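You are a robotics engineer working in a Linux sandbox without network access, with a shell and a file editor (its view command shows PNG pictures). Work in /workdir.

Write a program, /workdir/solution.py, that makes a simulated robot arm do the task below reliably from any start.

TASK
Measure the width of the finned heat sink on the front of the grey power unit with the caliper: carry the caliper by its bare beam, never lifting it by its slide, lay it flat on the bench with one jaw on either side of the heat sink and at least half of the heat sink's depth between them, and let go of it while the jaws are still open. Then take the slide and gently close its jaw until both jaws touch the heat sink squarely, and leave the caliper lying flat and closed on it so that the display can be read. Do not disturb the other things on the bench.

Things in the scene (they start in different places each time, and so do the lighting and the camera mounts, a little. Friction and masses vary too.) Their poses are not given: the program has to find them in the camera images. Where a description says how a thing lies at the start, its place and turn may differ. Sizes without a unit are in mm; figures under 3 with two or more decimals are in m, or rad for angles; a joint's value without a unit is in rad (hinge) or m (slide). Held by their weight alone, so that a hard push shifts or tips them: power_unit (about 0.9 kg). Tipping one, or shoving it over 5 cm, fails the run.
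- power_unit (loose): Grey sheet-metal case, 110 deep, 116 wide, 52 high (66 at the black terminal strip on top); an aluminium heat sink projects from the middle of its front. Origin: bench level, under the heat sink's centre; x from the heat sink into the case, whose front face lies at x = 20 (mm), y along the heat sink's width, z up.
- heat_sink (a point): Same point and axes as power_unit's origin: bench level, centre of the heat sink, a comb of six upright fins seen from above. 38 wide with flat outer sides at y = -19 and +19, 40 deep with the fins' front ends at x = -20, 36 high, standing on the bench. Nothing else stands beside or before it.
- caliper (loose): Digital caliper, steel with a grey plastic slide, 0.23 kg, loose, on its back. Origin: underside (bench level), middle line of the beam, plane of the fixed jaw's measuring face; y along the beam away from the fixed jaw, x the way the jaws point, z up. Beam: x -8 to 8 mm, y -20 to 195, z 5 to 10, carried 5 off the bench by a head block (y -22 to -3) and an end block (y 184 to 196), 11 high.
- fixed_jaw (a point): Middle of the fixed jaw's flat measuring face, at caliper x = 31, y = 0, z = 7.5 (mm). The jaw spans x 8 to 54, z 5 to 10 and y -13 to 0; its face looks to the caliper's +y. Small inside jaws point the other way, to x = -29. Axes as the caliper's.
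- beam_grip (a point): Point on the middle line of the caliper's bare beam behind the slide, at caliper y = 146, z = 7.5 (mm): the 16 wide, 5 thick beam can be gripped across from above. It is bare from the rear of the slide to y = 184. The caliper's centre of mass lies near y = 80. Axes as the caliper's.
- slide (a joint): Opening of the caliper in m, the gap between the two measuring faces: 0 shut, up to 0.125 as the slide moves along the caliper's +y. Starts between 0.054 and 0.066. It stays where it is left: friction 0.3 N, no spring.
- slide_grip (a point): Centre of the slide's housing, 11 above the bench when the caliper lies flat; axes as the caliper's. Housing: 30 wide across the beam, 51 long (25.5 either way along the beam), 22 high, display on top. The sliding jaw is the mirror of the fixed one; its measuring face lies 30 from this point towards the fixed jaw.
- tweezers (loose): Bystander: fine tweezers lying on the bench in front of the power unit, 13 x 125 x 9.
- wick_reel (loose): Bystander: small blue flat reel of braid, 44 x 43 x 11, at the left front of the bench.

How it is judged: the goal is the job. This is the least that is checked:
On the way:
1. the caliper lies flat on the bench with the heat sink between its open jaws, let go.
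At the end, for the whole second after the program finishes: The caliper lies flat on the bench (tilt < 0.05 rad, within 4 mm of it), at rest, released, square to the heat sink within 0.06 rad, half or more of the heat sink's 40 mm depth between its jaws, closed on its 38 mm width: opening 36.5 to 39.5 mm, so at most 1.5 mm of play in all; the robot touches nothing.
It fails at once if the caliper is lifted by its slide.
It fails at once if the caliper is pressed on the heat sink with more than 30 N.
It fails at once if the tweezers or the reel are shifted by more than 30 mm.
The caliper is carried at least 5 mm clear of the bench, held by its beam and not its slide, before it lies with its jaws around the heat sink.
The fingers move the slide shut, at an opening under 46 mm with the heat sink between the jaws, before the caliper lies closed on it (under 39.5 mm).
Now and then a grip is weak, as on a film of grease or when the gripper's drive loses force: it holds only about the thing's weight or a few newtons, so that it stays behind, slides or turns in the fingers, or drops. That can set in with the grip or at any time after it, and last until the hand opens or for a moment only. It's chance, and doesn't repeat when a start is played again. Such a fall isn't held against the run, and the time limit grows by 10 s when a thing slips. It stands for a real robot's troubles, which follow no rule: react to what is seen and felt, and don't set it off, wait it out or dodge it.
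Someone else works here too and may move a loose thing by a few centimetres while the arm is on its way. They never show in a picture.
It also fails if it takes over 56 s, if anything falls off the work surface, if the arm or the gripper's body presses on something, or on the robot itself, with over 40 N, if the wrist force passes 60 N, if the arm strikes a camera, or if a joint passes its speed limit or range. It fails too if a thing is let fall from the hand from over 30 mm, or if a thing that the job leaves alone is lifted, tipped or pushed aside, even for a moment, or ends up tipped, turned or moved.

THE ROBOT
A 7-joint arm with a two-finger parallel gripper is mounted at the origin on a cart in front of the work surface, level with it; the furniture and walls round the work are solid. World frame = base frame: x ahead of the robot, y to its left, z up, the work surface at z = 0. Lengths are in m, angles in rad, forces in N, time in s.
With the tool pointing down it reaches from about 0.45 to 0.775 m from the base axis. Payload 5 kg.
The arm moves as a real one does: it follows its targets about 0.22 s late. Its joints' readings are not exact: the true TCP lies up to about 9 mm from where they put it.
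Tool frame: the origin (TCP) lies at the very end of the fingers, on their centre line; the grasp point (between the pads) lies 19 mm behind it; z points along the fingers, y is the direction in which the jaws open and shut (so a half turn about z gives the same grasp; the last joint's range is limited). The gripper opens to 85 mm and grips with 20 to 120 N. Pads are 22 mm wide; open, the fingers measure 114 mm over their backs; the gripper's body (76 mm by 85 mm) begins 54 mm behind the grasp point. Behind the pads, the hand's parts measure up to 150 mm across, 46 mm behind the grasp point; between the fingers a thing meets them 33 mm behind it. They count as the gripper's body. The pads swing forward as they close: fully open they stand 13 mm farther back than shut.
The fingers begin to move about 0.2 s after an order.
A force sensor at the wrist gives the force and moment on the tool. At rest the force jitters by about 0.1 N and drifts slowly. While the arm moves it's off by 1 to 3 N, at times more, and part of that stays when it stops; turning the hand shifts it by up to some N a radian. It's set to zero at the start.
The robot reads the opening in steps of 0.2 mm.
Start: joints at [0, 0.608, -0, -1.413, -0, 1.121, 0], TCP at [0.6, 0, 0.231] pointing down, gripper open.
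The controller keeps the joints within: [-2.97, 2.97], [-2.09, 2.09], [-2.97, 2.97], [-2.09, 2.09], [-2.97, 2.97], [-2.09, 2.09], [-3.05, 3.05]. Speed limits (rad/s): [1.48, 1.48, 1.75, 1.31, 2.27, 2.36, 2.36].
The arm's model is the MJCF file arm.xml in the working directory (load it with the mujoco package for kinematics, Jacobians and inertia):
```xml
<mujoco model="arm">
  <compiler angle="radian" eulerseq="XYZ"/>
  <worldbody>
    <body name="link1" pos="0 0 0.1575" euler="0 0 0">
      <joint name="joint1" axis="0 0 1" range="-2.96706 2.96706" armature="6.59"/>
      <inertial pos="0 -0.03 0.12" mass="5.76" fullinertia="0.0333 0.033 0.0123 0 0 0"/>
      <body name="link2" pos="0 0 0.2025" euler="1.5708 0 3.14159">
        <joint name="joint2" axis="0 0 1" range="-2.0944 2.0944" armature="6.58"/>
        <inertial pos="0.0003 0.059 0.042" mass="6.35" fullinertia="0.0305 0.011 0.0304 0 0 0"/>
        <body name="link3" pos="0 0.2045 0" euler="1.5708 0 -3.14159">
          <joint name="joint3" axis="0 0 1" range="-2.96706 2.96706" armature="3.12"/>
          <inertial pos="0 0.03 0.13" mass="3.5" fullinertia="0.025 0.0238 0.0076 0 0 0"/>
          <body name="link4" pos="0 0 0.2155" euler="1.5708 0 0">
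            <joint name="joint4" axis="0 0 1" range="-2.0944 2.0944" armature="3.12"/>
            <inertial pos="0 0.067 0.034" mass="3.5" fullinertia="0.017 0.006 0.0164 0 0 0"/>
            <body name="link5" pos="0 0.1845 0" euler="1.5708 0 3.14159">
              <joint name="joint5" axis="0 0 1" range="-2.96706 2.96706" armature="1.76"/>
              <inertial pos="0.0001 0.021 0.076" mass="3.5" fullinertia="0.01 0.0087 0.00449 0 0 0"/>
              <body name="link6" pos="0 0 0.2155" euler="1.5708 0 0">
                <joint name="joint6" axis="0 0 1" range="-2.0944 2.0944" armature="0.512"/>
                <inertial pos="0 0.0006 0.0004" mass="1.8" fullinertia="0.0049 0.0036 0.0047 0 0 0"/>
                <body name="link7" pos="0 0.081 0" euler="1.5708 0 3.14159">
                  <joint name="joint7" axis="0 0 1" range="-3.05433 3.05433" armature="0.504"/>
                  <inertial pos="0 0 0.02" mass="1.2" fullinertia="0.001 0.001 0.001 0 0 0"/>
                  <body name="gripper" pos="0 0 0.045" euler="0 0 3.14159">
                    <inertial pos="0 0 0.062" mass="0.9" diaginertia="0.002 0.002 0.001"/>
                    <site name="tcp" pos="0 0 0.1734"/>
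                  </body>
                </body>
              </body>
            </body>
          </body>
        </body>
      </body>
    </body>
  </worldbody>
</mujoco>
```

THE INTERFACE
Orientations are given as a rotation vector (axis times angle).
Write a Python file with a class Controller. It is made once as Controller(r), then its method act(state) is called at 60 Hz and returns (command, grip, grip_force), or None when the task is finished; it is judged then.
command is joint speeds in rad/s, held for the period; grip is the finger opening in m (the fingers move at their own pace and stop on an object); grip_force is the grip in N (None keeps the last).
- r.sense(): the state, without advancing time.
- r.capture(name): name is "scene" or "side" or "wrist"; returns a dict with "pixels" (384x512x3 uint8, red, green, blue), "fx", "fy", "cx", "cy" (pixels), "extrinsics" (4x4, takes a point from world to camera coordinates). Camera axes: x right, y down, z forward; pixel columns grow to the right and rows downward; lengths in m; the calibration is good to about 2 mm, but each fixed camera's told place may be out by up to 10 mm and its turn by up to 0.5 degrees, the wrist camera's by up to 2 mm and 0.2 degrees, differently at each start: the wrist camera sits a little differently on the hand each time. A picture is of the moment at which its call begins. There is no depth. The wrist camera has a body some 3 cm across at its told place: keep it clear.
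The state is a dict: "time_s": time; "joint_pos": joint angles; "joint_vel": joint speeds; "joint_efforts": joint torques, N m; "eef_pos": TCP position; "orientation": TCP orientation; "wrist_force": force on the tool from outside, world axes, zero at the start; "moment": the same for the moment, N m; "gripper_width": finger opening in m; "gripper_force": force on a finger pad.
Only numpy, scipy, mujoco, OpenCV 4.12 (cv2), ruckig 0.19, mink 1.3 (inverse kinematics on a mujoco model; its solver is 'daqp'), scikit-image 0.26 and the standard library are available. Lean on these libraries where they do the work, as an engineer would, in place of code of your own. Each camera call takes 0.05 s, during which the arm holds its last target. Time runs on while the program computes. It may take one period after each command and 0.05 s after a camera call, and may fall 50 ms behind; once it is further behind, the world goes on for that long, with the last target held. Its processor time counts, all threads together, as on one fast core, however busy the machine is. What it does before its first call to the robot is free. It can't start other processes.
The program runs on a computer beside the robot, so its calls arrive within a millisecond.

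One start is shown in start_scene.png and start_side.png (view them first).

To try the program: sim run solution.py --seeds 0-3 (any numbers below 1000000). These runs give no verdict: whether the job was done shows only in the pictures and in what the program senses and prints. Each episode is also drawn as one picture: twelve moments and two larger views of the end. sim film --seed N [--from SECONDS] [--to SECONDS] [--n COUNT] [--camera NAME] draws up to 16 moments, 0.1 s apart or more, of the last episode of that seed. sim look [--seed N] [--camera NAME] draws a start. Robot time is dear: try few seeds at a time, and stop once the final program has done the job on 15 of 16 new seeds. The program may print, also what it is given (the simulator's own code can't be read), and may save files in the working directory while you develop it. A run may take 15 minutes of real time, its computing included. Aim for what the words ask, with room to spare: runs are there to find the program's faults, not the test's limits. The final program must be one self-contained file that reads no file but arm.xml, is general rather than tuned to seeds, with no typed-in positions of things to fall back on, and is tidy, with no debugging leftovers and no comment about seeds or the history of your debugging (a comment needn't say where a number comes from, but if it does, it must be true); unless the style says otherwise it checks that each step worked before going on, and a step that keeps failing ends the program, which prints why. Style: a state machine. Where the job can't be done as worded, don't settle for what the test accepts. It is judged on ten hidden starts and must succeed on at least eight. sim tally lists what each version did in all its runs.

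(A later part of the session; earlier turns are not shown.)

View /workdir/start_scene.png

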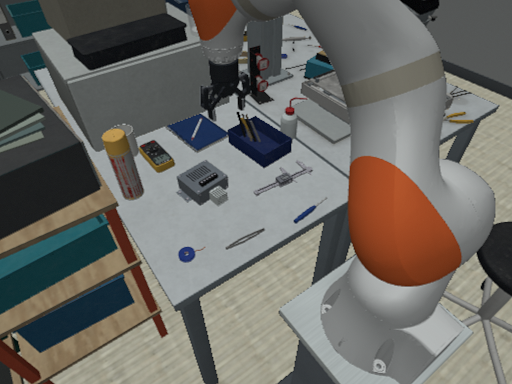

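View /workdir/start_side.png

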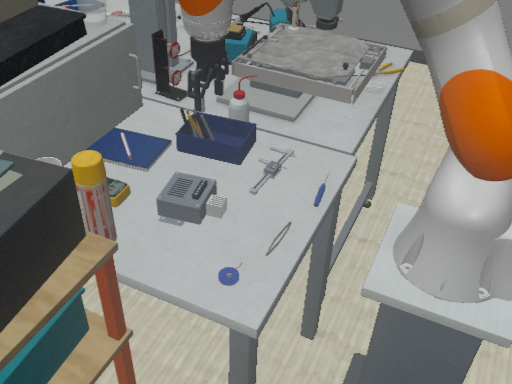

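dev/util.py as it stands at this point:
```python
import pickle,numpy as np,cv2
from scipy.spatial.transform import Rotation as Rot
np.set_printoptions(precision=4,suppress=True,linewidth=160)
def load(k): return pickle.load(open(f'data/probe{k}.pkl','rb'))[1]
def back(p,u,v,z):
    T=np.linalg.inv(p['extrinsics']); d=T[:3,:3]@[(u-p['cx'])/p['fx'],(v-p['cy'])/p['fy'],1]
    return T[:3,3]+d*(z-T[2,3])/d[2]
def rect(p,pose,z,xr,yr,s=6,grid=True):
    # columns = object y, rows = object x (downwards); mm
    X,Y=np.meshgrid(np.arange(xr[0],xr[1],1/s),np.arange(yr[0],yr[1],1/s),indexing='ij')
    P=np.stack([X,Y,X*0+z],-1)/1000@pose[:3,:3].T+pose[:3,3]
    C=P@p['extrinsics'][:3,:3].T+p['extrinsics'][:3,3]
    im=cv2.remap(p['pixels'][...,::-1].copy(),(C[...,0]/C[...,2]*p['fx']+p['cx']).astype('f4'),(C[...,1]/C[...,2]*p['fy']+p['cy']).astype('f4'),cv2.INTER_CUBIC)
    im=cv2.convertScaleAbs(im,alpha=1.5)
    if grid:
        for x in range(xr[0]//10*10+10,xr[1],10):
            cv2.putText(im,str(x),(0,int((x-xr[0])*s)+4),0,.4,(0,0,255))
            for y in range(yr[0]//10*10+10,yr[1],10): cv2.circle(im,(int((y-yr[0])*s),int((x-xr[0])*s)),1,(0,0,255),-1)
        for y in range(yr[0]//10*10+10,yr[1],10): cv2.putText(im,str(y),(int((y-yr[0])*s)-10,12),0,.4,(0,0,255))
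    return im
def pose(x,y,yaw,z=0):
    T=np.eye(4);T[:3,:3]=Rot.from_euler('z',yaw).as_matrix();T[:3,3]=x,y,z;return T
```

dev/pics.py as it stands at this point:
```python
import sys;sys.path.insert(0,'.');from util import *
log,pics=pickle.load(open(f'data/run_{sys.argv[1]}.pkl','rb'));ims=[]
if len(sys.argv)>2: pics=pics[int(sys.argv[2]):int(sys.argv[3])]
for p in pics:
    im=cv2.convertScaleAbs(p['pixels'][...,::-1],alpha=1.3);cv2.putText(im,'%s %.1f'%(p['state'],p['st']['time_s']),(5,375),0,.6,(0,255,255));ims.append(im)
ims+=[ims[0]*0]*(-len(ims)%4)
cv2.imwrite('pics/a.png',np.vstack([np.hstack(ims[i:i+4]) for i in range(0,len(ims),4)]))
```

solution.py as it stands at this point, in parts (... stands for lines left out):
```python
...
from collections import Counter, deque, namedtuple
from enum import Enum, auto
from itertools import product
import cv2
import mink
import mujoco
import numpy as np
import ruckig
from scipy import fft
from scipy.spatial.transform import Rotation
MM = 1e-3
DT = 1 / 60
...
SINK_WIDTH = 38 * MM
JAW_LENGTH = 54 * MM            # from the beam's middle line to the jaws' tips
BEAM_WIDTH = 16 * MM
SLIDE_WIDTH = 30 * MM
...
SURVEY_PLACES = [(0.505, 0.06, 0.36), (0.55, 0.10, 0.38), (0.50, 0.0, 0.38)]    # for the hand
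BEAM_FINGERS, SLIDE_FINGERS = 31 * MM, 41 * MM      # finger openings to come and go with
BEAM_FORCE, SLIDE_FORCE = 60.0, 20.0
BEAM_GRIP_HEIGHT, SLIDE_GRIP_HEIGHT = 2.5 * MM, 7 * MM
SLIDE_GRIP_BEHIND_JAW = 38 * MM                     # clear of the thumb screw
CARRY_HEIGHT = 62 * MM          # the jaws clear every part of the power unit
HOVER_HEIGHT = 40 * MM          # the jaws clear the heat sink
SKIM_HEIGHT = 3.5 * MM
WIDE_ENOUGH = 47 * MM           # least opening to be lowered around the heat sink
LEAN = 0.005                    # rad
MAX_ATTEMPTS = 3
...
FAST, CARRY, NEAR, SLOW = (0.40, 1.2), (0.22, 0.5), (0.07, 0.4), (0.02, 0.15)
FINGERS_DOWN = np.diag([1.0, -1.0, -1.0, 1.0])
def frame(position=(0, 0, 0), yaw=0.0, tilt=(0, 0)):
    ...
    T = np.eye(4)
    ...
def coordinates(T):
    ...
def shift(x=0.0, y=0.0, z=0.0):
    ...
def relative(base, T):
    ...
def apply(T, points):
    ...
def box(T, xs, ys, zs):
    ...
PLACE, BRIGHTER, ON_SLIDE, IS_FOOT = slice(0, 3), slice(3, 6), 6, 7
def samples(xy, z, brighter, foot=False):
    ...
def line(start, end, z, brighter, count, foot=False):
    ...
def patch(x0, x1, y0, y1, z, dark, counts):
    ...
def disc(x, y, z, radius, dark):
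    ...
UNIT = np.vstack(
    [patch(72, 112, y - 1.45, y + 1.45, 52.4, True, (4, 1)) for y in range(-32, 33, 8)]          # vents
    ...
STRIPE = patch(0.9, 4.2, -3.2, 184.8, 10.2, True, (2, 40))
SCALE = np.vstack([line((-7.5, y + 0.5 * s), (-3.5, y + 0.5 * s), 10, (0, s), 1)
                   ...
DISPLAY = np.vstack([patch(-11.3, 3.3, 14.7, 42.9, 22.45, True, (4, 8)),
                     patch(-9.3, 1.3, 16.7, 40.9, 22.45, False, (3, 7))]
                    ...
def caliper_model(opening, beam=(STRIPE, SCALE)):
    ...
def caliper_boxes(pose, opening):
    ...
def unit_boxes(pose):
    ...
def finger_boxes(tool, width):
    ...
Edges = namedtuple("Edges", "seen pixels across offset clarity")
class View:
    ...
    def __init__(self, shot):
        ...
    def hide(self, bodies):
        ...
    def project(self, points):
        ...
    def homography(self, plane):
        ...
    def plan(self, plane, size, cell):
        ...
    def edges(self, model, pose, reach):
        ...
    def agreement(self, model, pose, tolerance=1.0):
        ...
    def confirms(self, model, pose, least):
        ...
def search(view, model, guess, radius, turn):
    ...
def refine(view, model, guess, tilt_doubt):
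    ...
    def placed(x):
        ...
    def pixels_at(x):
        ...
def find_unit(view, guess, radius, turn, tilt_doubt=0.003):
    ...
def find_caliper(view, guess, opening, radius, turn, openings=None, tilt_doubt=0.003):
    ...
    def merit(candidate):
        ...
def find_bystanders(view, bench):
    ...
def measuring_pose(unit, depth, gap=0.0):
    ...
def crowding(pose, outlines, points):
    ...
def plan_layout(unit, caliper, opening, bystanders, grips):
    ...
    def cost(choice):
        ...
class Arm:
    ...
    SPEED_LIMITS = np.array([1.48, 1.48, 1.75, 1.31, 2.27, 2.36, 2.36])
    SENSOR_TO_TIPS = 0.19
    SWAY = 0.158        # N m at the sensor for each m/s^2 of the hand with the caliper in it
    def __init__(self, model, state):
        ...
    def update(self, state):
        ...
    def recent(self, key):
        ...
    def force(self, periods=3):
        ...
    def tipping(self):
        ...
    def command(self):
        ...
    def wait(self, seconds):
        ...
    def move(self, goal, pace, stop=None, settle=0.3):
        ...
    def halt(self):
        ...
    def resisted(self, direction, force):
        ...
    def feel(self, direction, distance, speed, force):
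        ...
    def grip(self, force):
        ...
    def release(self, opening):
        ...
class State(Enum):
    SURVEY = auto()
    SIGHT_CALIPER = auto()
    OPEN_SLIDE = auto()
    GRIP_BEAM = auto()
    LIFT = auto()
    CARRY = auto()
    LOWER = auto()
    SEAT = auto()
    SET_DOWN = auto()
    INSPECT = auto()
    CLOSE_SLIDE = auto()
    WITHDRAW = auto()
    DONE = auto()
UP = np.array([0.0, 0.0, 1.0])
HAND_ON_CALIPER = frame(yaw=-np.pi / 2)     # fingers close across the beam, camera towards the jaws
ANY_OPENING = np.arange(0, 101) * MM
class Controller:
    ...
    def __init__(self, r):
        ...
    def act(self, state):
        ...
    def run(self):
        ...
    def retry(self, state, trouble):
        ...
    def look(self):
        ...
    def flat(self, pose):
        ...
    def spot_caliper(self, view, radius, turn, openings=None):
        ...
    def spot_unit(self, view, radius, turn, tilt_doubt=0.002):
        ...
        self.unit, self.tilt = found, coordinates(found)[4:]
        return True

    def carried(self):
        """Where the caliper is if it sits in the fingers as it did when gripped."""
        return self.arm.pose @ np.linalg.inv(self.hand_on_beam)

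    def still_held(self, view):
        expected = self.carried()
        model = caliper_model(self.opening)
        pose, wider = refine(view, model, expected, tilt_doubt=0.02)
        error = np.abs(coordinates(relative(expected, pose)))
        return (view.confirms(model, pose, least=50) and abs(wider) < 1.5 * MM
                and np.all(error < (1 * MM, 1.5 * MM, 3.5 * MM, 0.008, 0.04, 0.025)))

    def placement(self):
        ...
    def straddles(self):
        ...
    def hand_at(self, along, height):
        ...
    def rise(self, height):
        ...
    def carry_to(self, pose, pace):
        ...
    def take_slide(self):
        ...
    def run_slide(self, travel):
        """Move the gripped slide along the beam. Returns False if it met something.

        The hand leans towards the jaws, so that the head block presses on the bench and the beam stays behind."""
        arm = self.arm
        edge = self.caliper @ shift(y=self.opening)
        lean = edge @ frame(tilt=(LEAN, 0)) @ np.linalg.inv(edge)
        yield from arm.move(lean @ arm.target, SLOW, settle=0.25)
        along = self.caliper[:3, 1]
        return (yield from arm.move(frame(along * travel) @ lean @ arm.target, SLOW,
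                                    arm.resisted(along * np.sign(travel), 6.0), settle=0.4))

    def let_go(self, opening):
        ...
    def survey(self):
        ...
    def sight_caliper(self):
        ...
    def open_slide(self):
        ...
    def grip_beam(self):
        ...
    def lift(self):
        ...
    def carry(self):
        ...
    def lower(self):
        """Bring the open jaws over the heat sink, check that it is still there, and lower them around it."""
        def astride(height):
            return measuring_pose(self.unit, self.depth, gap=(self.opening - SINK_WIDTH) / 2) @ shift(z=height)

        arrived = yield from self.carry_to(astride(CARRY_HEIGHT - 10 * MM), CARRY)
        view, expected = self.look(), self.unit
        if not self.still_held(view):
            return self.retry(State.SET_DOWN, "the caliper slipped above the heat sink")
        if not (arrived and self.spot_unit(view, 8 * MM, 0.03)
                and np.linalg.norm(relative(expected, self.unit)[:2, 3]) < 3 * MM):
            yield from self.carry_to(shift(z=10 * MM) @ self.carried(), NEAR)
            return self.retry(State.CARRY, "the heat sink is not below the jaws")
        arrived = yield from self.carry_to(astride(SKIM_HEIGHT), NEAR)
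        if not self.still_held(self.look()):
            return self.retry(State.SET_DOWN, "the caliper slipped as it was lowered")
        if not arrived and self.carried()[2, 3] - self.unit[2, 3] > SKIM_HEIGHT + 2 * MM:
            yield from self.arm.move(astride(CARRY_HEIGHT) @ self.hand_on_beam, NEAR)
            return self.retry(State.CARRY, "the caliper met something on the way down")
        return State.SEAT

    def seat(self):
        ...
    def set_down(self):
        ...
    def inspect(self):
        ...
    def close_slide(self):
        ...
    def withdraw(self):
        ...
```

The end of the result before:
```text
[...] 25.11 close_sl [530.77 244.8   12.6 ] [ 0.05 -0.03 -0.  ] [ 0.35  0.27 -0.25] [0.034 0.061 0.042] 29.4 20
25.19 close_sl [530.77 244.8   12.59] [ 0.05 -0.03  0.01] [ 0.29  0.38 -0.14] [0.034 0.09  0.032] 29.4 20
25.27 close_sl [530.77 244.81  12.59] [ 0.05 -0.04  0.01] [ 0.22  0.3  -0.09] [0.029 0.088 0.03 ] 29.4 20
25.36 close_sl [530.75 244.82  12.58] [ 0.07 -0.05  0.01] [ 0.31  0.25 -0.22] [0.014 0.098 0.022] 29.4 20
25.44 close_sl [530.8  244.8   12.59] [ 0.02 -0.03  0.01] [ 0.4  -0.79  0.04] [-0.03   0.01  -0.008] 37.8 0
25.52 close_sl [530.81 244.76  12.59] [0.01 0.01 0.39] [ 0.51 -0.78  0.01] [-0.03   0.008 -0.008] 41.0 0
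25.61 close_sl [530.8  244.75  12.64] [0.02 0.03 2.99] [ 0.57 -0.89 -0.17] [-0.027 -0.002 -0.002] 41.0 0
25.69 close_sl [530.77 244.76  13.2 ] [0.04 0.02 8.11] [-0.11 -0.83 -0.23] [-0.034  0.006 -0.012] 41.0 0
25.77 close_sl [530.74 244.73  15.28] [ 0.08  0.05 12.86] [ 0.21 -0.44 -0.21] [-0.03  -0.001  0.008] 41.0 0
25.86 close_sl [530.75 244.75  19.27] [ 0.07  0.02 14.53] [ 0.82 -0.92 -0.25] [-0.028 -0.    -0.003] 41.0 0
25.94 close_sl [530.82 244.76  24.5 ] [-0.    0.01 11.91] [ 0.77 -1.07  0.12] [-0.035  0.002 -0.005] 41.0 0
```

```bash
cd /workdir; python - <<'E'
s=open('solution.py').read()
def rep(a,b):
    global s
    assert s.count(a)==1,a
    s=s.replace(a,b)
rep("""        edge = self.caliper @ shift(y=self.opening)
        lean = edge @ frame(tilt=(LEAN, 0)) @ np.linalg.inv(edge)""","""        pivot = self.caliper @ shift(y=self.opening + SLIDE_GRIP_BEHIND_JAW)
        lean = pivot @ frame(tilt=(LEAN, 0)) @ np.linalg.inv(pivot)""")
rep("""    def still_held(self, view):
        expected""","""    def still_held(self, view):
        \"\"\"Whether the caliper sits in the fingers as before. Takes note of how it has settled in them.\"\"\"
        expected""")
rep("""        error = np.abs(coordinates(relative(expected, pose)))
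        return (view.confirms(model, pose, least=50) and abs(wider) < 1.5 * MM
                and np.all(error < (1 * MM, 1.5 * MM, 3.5 * MM, 0.008, 0.04, 0.025)))
""","""        change = coordinates(relative(expected, pose))
        if not (view.confirms(model, pose, least=50) and abs(wider) < 1.5 * MM
                and np.all(np.abs(change) < (2 * MM, 1.5 * MM, 2.5 * MM, 0.015, 0.02, 0.04))):
            return False
        self.hand_on_beam = relative(expected @ frame((*change[:2], 0), change[3]), self.arm.pose)
        return True
""")
open('solution.py','w').write(s)
w=open('dev/wrap.py').read()
w+='''
class Base(Controller): pass
class Controller(Base):
    def __init__(s,r):
        super().__init__(r)
        a=s.arm
        for n in ('move','grip','release'):
            def mk(f,n):
                def g(*A,**K):
                    x=yield from f(*A,**K)
                    if s.name=='close_slide' and a.pose[2,3]<.02:
                        v=s.look();m=S.caliper_model(.03);m=m[(m[:,6]==0)&(m[:,1]<.03)]
                        p,_=S.refine(v,m,s.caliper,.0005);u,_=S.refine(v,S.UNIT,s.unit,.0005)
                        print('      ',n,S.coordinates(S.relative(s.caliper,p))[:4]*1e3,S.coordinates(S.relative(s.unit,u))[:4]*1e3,a.force(8),a.pose[:3,3]*1e3)
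                    return x
                return g
            setattr(a,n,mk(getattr(a,n),n))
'''
open('dev/wrap2.py','w').write(w)
E
sim run dev/wrap2.py --seeds 0; cat > dev/c.py <<'E'
import sys;sys.path.insert(0,'.')
from util import pickle,rect
from solution import *
log,pics=pickle.load(open('data/run_%s.pkl'%sys.argv[1],'rb'))
p=pics[-1];v=View(p);T,o=find_caliper(v,p['caliper'],p['opening'],.01,.02);print(o)
cv2.imwrite('pics/a.png',rect(p,T,10,(-35,60),(-30,100),12))
E
python dev/c.py 0.557_0.173
```

View /workdir/pics/a.png

```text
seed 0: ran (29.83 s, 0.53 s of it while the program computed)
  peaks (forces smoothed over 0.04 s; joint_speed as a share of its limit): {'wrist_N': 11.48, 'joint_speed': 0.65}
  printed:
    [0.0] survey
    [1.1] sight_caliper
       cal True [ 0.4675 -0.0871  0.004  -0.2415  0.0012 -0.0015] 0.0609 163
    [3.5] grip_beam
       cal True [ 0.467  -0.086   0.004  -0.2403  0.0012 -0.0015] 0.0608 115
       cal True [ 0.4667 -0.0859  0.0035 -0.2329  0.0012 -0.0015] 0.0610 95
    [6.7] lift
       held True [-0.0004  0.0001 -0.0009 -0.0037  0.0037 -0.    ] -0.0002 [76 95]
    [8.8] carry
       held True [ 0.      0.     -0.0011  0.0001  0.0047 -0.0012] -0.0002 [78 95]
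       unit True [ 0.5563  0.1788  0.0055 -0.2421  0.0014 -0.0158] [127 127]
    [10.5] lower
       held True [ 0.      0.     -0.0013  0.0004  0.0065  0.0004] -0.0002 [75 95]
       unit True [ 0.5561  0.1792  0.0054 -0.2395  0.0012 -0.0158] [73 73]
       held True [ 0.      0.     -0.0012  0.      0.0066 -0.0028] -0.0002 [85 95]
    [13.2] seat
    [18.2] inspect
       cal True [ 0.5118  0.1704  0.0044 -0.2403  0.0012 -0.0158] 0.0608 120
       unit True [ 0.5563  0.179   0.0053 -0.2421  0.0011 -0.0165] [138 142]
    19.3 s: opening 60.8 mm, gap at the fixed jaw -0.0 mm, depth 32.8 mm, skew 0.002 rad
    [19.3] close_slide
       cal True [ 0.5114  0.1707  0.0048 -0.24    0.0011 -0.0165] 0.0607 114
           move [-0.0934 -0.0216 -0.8348 -0.0848] [-0.633   0.2398  0.0909  4.3657] [ 0.0076 -0.1184  0.0821] [536.0402 266.3265  12.6164]
           grip [-0.0625  0.0485 -0.5214 -0.2286] [-0.5403  0.1841 -0.0798  4.9948] [-0.28   -0.0569  3.2584] [536.1317 266.3835  12.4059]
           move [ 0.057  -0.0701 -1.2143 -0.6371] [-0.5314  0.1284 -0.0704  4.1391] [ 0.0998 -0.4041  3.0814] [536.1669 266.3425  12.4145]
           move [-0.018  -0.0687 -0.3947 -0.8582] [-0.4226  0.1101 -0.0785 -0.2604] [ 0.4102 -0.7608  2.471 ] [531.0467 245.3781  12.2953]
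           move [-0.0224 -0.0055 -0.6488 -0.5618] [-0.4318  0.1082 -0.0906  0.478 ] [-0.46   -0.3712  1.4463] [530.7535 244.4238  12.3188]
           release [ 0.0724  0.0893 -1.3077  0.3964] [-0.4494  0.1173 -0.0702  0.2766] [-0.3231 -0.3132  0.5958] [530.7735 244.3912  12.2867]
    [26.5] inspect
       cal True [ 0.5117  0.1704  0.0045 -0.2412  0.0011 -0.0165] 0.0384 120
       unit True [ 0.5562  0.1791  0.0053 -0.2416  0.0015 -0.0168] [145 145]
    27.4 s: opening 38.4 mm, gap at the fixed jaw 0.1 mm, depth 32.8 mm, skew 0.000 rad
    [27.4] withdraw
    Done: the caliper lies closed on the heat sink, opening 38.4 mm.
    saved 0.557_0.173
seed 0 drawn, picture: /workdir/pics/film_32_0.png
1 run
0.03833311955159101
```

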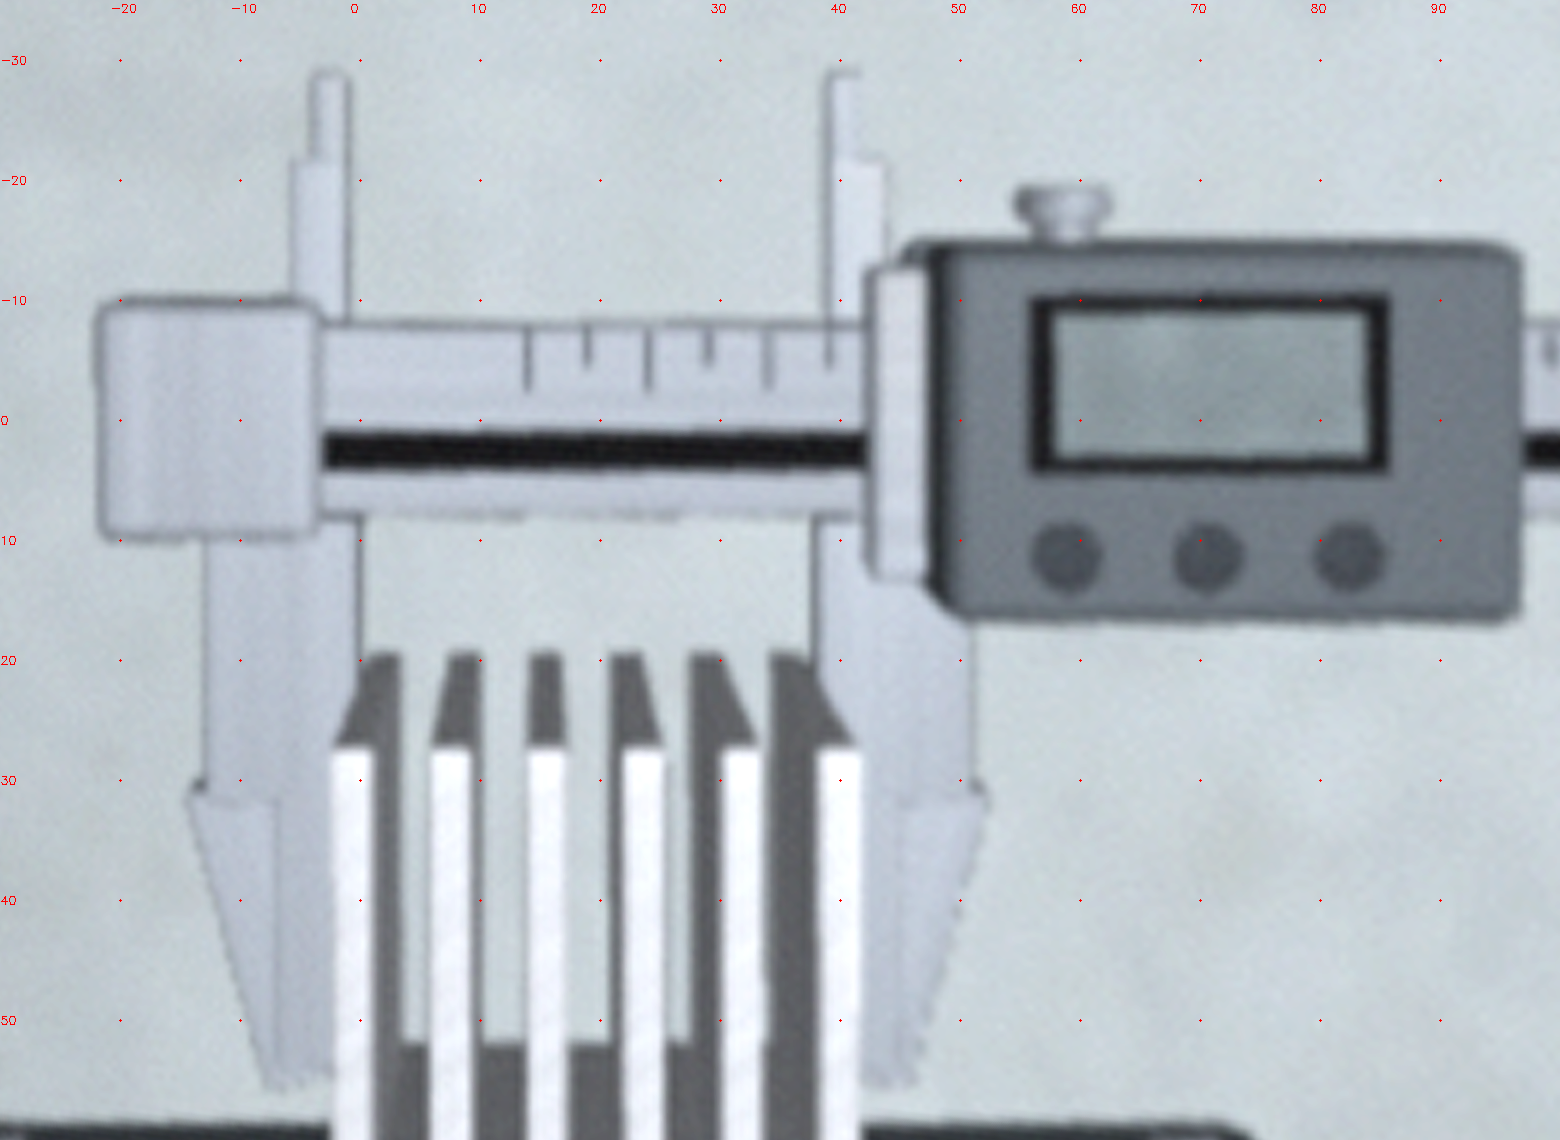

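```bash
cd /workdir; python - <<'E'
s=open('solution.py').read()
def rep(a,b):
    global s
    assert s.count(a)==1,a
    s=s.replace(a,b)
rep("""        arrived = yield from self.carry_to(astride(SKIM_HEIGHT), NEAR)
""","""        self.unit[:3, :3] = expected[:3, :3]    # the earlier, fuller view shows its turn better
        arrived = yield from self.carry_to(astride(SKIM_HEIGHT), NEAR)
""")
open('solution.py','w').write(s)
E
sim run dev/wrap.py --seeds 1,2,8,12 | grep -v -e "held True" 
```

```text
seed 1: ran (25.97 s, 0.35 s of it while the program computed)
  peaks (forces smoothed over 0.04 s; joint_speed as a share of its limit): {'wrist_N': 11.8, 'joint_speed': 0.59}
  printed:
    [0.0] survey
    [1.1] sight_caliper
       cal True [ 0.4285 -0.1587  0.0039 -0.2885 -0.001  -0.0026] 0.0612 163
    [3.4] grip_beam
       cal True [ 0.4284 -0.157   0.0036 -0.288  -0.001  -0.0026] 0.0607 121
       cal True [ 0.4286 -0.1566  0.003  -0.2916 -0.001  -0.0026] 0.0605 89
    [6.6] lift
       held False [ 0.0001  0.0003 -0.0026 -0.0007  0.0066  0.0001] -0.0005 [56 90]
    7.6 s: the caliper slipped as it was lifted; next SET_DOWN
    [7.6] set_down
    [9.4] sight_caliper
       cal True [ 0.4286 -0.1585  0.004  -0.2906 -0.001  -0.0026] 0.0612 163
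    [11.0] grip_beam
       cal True [ 0.4286 -0.1569  0.0035 -0.2905 -0.001  -0.0026] 0.0608 121
       cal True [ 0.4289 -0.1565  0.0029 -0.2897 -0.001  -0.0026] 0.0605 90
    [14.2] lift
       held False [ 0.      0.0002 -0.0025 -0.0011  0.0077  0.0011] -0.0004 [70 91]
    15.2 s: the caliper slipped as it was lifted; next SET_DOWN
    [15.2] set_down
    [17.0] sight_caliper
       cal True [ 0.4294 -0.1583  0.0037 -0.2875 -0.001  -0.0026] 0.0611 163
    [18.6] grip_beam
       cal True [ 0.4292 -0.1568  0.0035 -0.2874 -0.001  -0.0026] 0.0607 121
       cal True [ 0.4293 -0.1564  0.0032 -0.2877 -0.001  -0.0026] 0.0606 89
    [21.9] lift
       held False [ 0.0002  0.0003 -0.0027 -0.0006  0.0074 -0.006 ] -0.0005 [68 90]
    22.9 s: the caliper slipped as it was lifted; next SET_DOWN
    [22.9] set_down
    Giving up: SIGHT_CALIPER was tried 3 times. Last trouble: the caliper slipped as it was lifted.
    saved 0.442_0.221
seed 2: ran (30.05 s, 0.65 s of it while the program computed)
  peaks (forces smoothed over 0.04 s; joint_speed as a share of its limit): {'wrist_N': 10.59, 'joint_speed': 0.59}; upsets: ['caliper was moved 19 mm at 3.3 s']
  printed:
    [0.0] survey
    [1.1] sight_caliper
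       cal True [ 0.4381 -0.1732  0.0034 -0.675  -0.0006 -0.0014] 0.0575 164
    [3.8] grip_beam
       cal True [ 0.4381 -0.1723  0.0035 -0.6742 -0.0006 -0.0014] 0.0575 117
       cal True [ 0.4379 -0.1721  0.0029 -0.6693 -0.0006 -0.0014] 0.0577 93
    [7.0] lift
    [9.1] carry
       unit True [ 0.5836  0.1664  0.0047 -0.2064  0.001  -0.012 ] [122 125]
    [11.2] lower
       unit True [ 0.5832  0.1669  0.0046 -0.2064  0.0003 -0.0118] [74 74]
    [13.9] seat
    [18.9] inspect
       cal True [ 0.5392  0.1565  0.0035 -0.2059  0.0003 -0.0118] 0.0577 121
       unit True [ 0.5836  0.1667  0.0045 -0.2075  0.0009 -0.0124] [127 142]
    19.9 s: opening 57.7 mm, gap at the fixed jaw 0.1 mm, depth 32.7 mm, skew 0.002 rad
    [19.9] close_slide
       cal True [ 0.539   0.1567  0.0038 -0.2057  0.0009 -0.0124] 0.0577 111
    [26.6] inspect
       cal True [ 0.539   0.1566  0.0034 -0.2062  0.0009 -0.0124] 0.0384 120
       unit True [ 0.5834  0.1668  0.0046 -0.2073  0.0007 -0.0129] [134 142]
    27.6 s: opening 38.4 mm, gap at the fixed jaw -0.0 mm, depth 32.6 mm, skew 0.001 rad
    [27.6] withdraw
    Done: the caliper lies closed on the heat sink, opening 38.4 mm.
    saved 0.584_0.159
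seed 8: ran (40.85 s, 0.87 s of it while the program computed)
  peaks (forces smoothed over 0.04 s; joint_speed as a share of its limit): {'wrist_N': 17.83, 'joint_speed': 0.56}; upsets: ['caliper was moved 16 mm at 3.3 s']
  printed:
    [0.0] survey
    [1.1] sight_caliper
       cal True [ 0.4343 -0.2102  0.0038 -0.5096 -0.0024 -0.0005] 0.0556 164
    [3.6] grip_beam
       cal True [ 0.4344 -0.2092  0.0041 -0.5083 -0.0024 -0.0005] 0.0555 113
       cal True [ 0.4344 -0.2091  0.0038 -0.5081 -0.0024 -0.0005] 0.0557 91
    [6.9] lift
    [9.0] carry
       unit True [ 0.4575  0.1093  0.0039  0.1423  0.0002 -0.011 ] [117 117]
    [10.9] lower
       held False [-0.0001 -0.0003  0.0004  0.0046 -0.0015 -0.0147] -0.0000 [19 91]
    12.3 s: the caliper slipped above the heat sink; next SET_DOWN
    [12.3] set_down
    [13.6] sight_caliper
       cal True [ 0.3676  0.0642  0.0028 -0.2627  0.0002 -0.011 ] 0.0572 164
    [15.2] grip_beam
       cal True [ 0.3673  0.065   0.0031 -0.2621  0.0002 -0.011 ] 0.0571 117
       cal True [ 0.3672  0.0651  0.0026 -0.2624  0.0002 -0.011 ] 0.0572 89
    [18.4] lift
    [20.5] carry
       unit True [ 0.4575  0.1092  0.004   0.1417 -0.0001 -0.012 ] [140 140]
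    [21.9] lower
       unit True [ 0.4571  0.1102  0.0038  0.1409  0.0003 -0.0118] [71 75]
    [24.6] seat
    [29.6] inspect
       cal True [ 0.4235  0.0859  0.003   0.1425  0.0003 -0.0118] 0.0573 121
       unit True [ 0.4572  0.1099  0.0038  0.1399  0.0003 -0.0126] [149 154]
    30.6 s: opening 57.3 mm, gap at the fixed jaw -0.0 mm, depth 37.3 mm, skew 0.003 rad
    [30.6] close_slide
       cal True [ 0.4234  0.086   0.0034  0.1427  0.0003 -0.0126] 0.0573 114
    [37.4] inspect
       cal True [ 0.4236  0.0858  0.0033  0.1434  0.0003 -0.0126] 0.0384 121
       unit True [ 0.4572  0.1098  0.0039  0.142   0.0006 -0.0129] [152 156]
    38.3 s: opening 38.4 mm, gap at the fixed jaw -0.1 mm, depth 37.3 mm, skew 0.001 rad
    [38.3] withdraw
    Done: the caliper lies closed on the heat sink, opening 38.4 mm.
    saved 0.458_0.105
seed 12: ran (44.09 s, 0.74 s of it while the program computed)
  peaks (forces smoothed over 0.04 s; joint_speed as a share of its limit): {'wrist_N': 10.63, 'joint_speed': 0.56}
  printed:
    [0.0] survey
    [1.1] sight_caliper
       cal True [ 0.4641 -0.2236  0.0046 -0.3681 -0.0001 -0.0018] 0.0653 164
    [3.6] grip_beam
       cal True [ 0.464  -0.2224  0.0049 -0.3668 -0.0001 -0.0018] 0.0651 115
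       cal True [ 0.4639 -0.2222  0.0044 -0.3637 -0.0001 -0.0018] 0.0652 91
    [6.8] lift
    [8.9] carry
       unit True [ 0.4729  0.2538  0.0056 -0.1628  0.0031 -0.014 ] [123 123]
    [11.6] lower
       unit True [ 0.4724  0.2542  0.0055 -0.1631  0.0028 -0.0141] [66 66]
    [14.5] seat
    [19.9] inspect
       cal True [ 0.4342  0.2414  0.0048 -0.1598  0.0028 -0.0141] 0.0657 121
       unit True [ 0.4728  0.254   0.0054 -0.1625  0.0031 -0.0148] [150 154]
    21.0 s: opening 65.7 mm, gap at the fixed jaw -0.4 mm, depth 37.9 mm, skew 0.003 rad
    [21.0] close_slide
       cal True [ 0.4337  0.2415  0.0052 -0.1591  0.0031 -0.0148] 0.0656 117
    [27.4] inspect
       cal True [ 0.4343  0.2412  0.0041 -0.1573  0.0031 -0.0148] 0.0396 119
       unit True [ 0.4727  0.2541  0.0055 -0.1628  0.0033 -0.0153] [154 158]
    28.3 s: opening 39.6 mm, gap at the fixed jaw -0.2 mm, depth 38.2 mm, skew 0.005 rad
    [28.3] close_slide
       cal True [ 0.4344  0.2417  0.0042 -0.157   0.0033 -0.0153] 0.0394 103
    [35.1] inspect
       cal True [ 0.4345  0.238   0.004  -0.1527  0.0033 -0.0153] 0.0400 120
       unit True [ 0.4726  0.2513  0.0054 -0.1436  0.0037 -0.0154] [152 155]
    36.0 s: opening 40.0 mm, gap at the fixed jaw -0.0 mm, depth 38.3 mm, skew -0.009 rad
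    [36.0] close_slide
       cal True [ 0.4346  0.2384  0.004  -0.1529  0.0037 -0.0154] 0.0399 101
    Giving up: INSPECT was tried 3 times. Last trouble: none.
    saved 0.477_0.249
seed 1 drawn, picture: /workdir/pics/film_36_1.png
seed 2 drawn, picture: /workdir/pics/film_36_2.png
seed 8 drawn, picture: /workdir/pics/film_36_8.png
seed 12 drawn, picture: /workdir/pics/film_36_12.png
4 run
```

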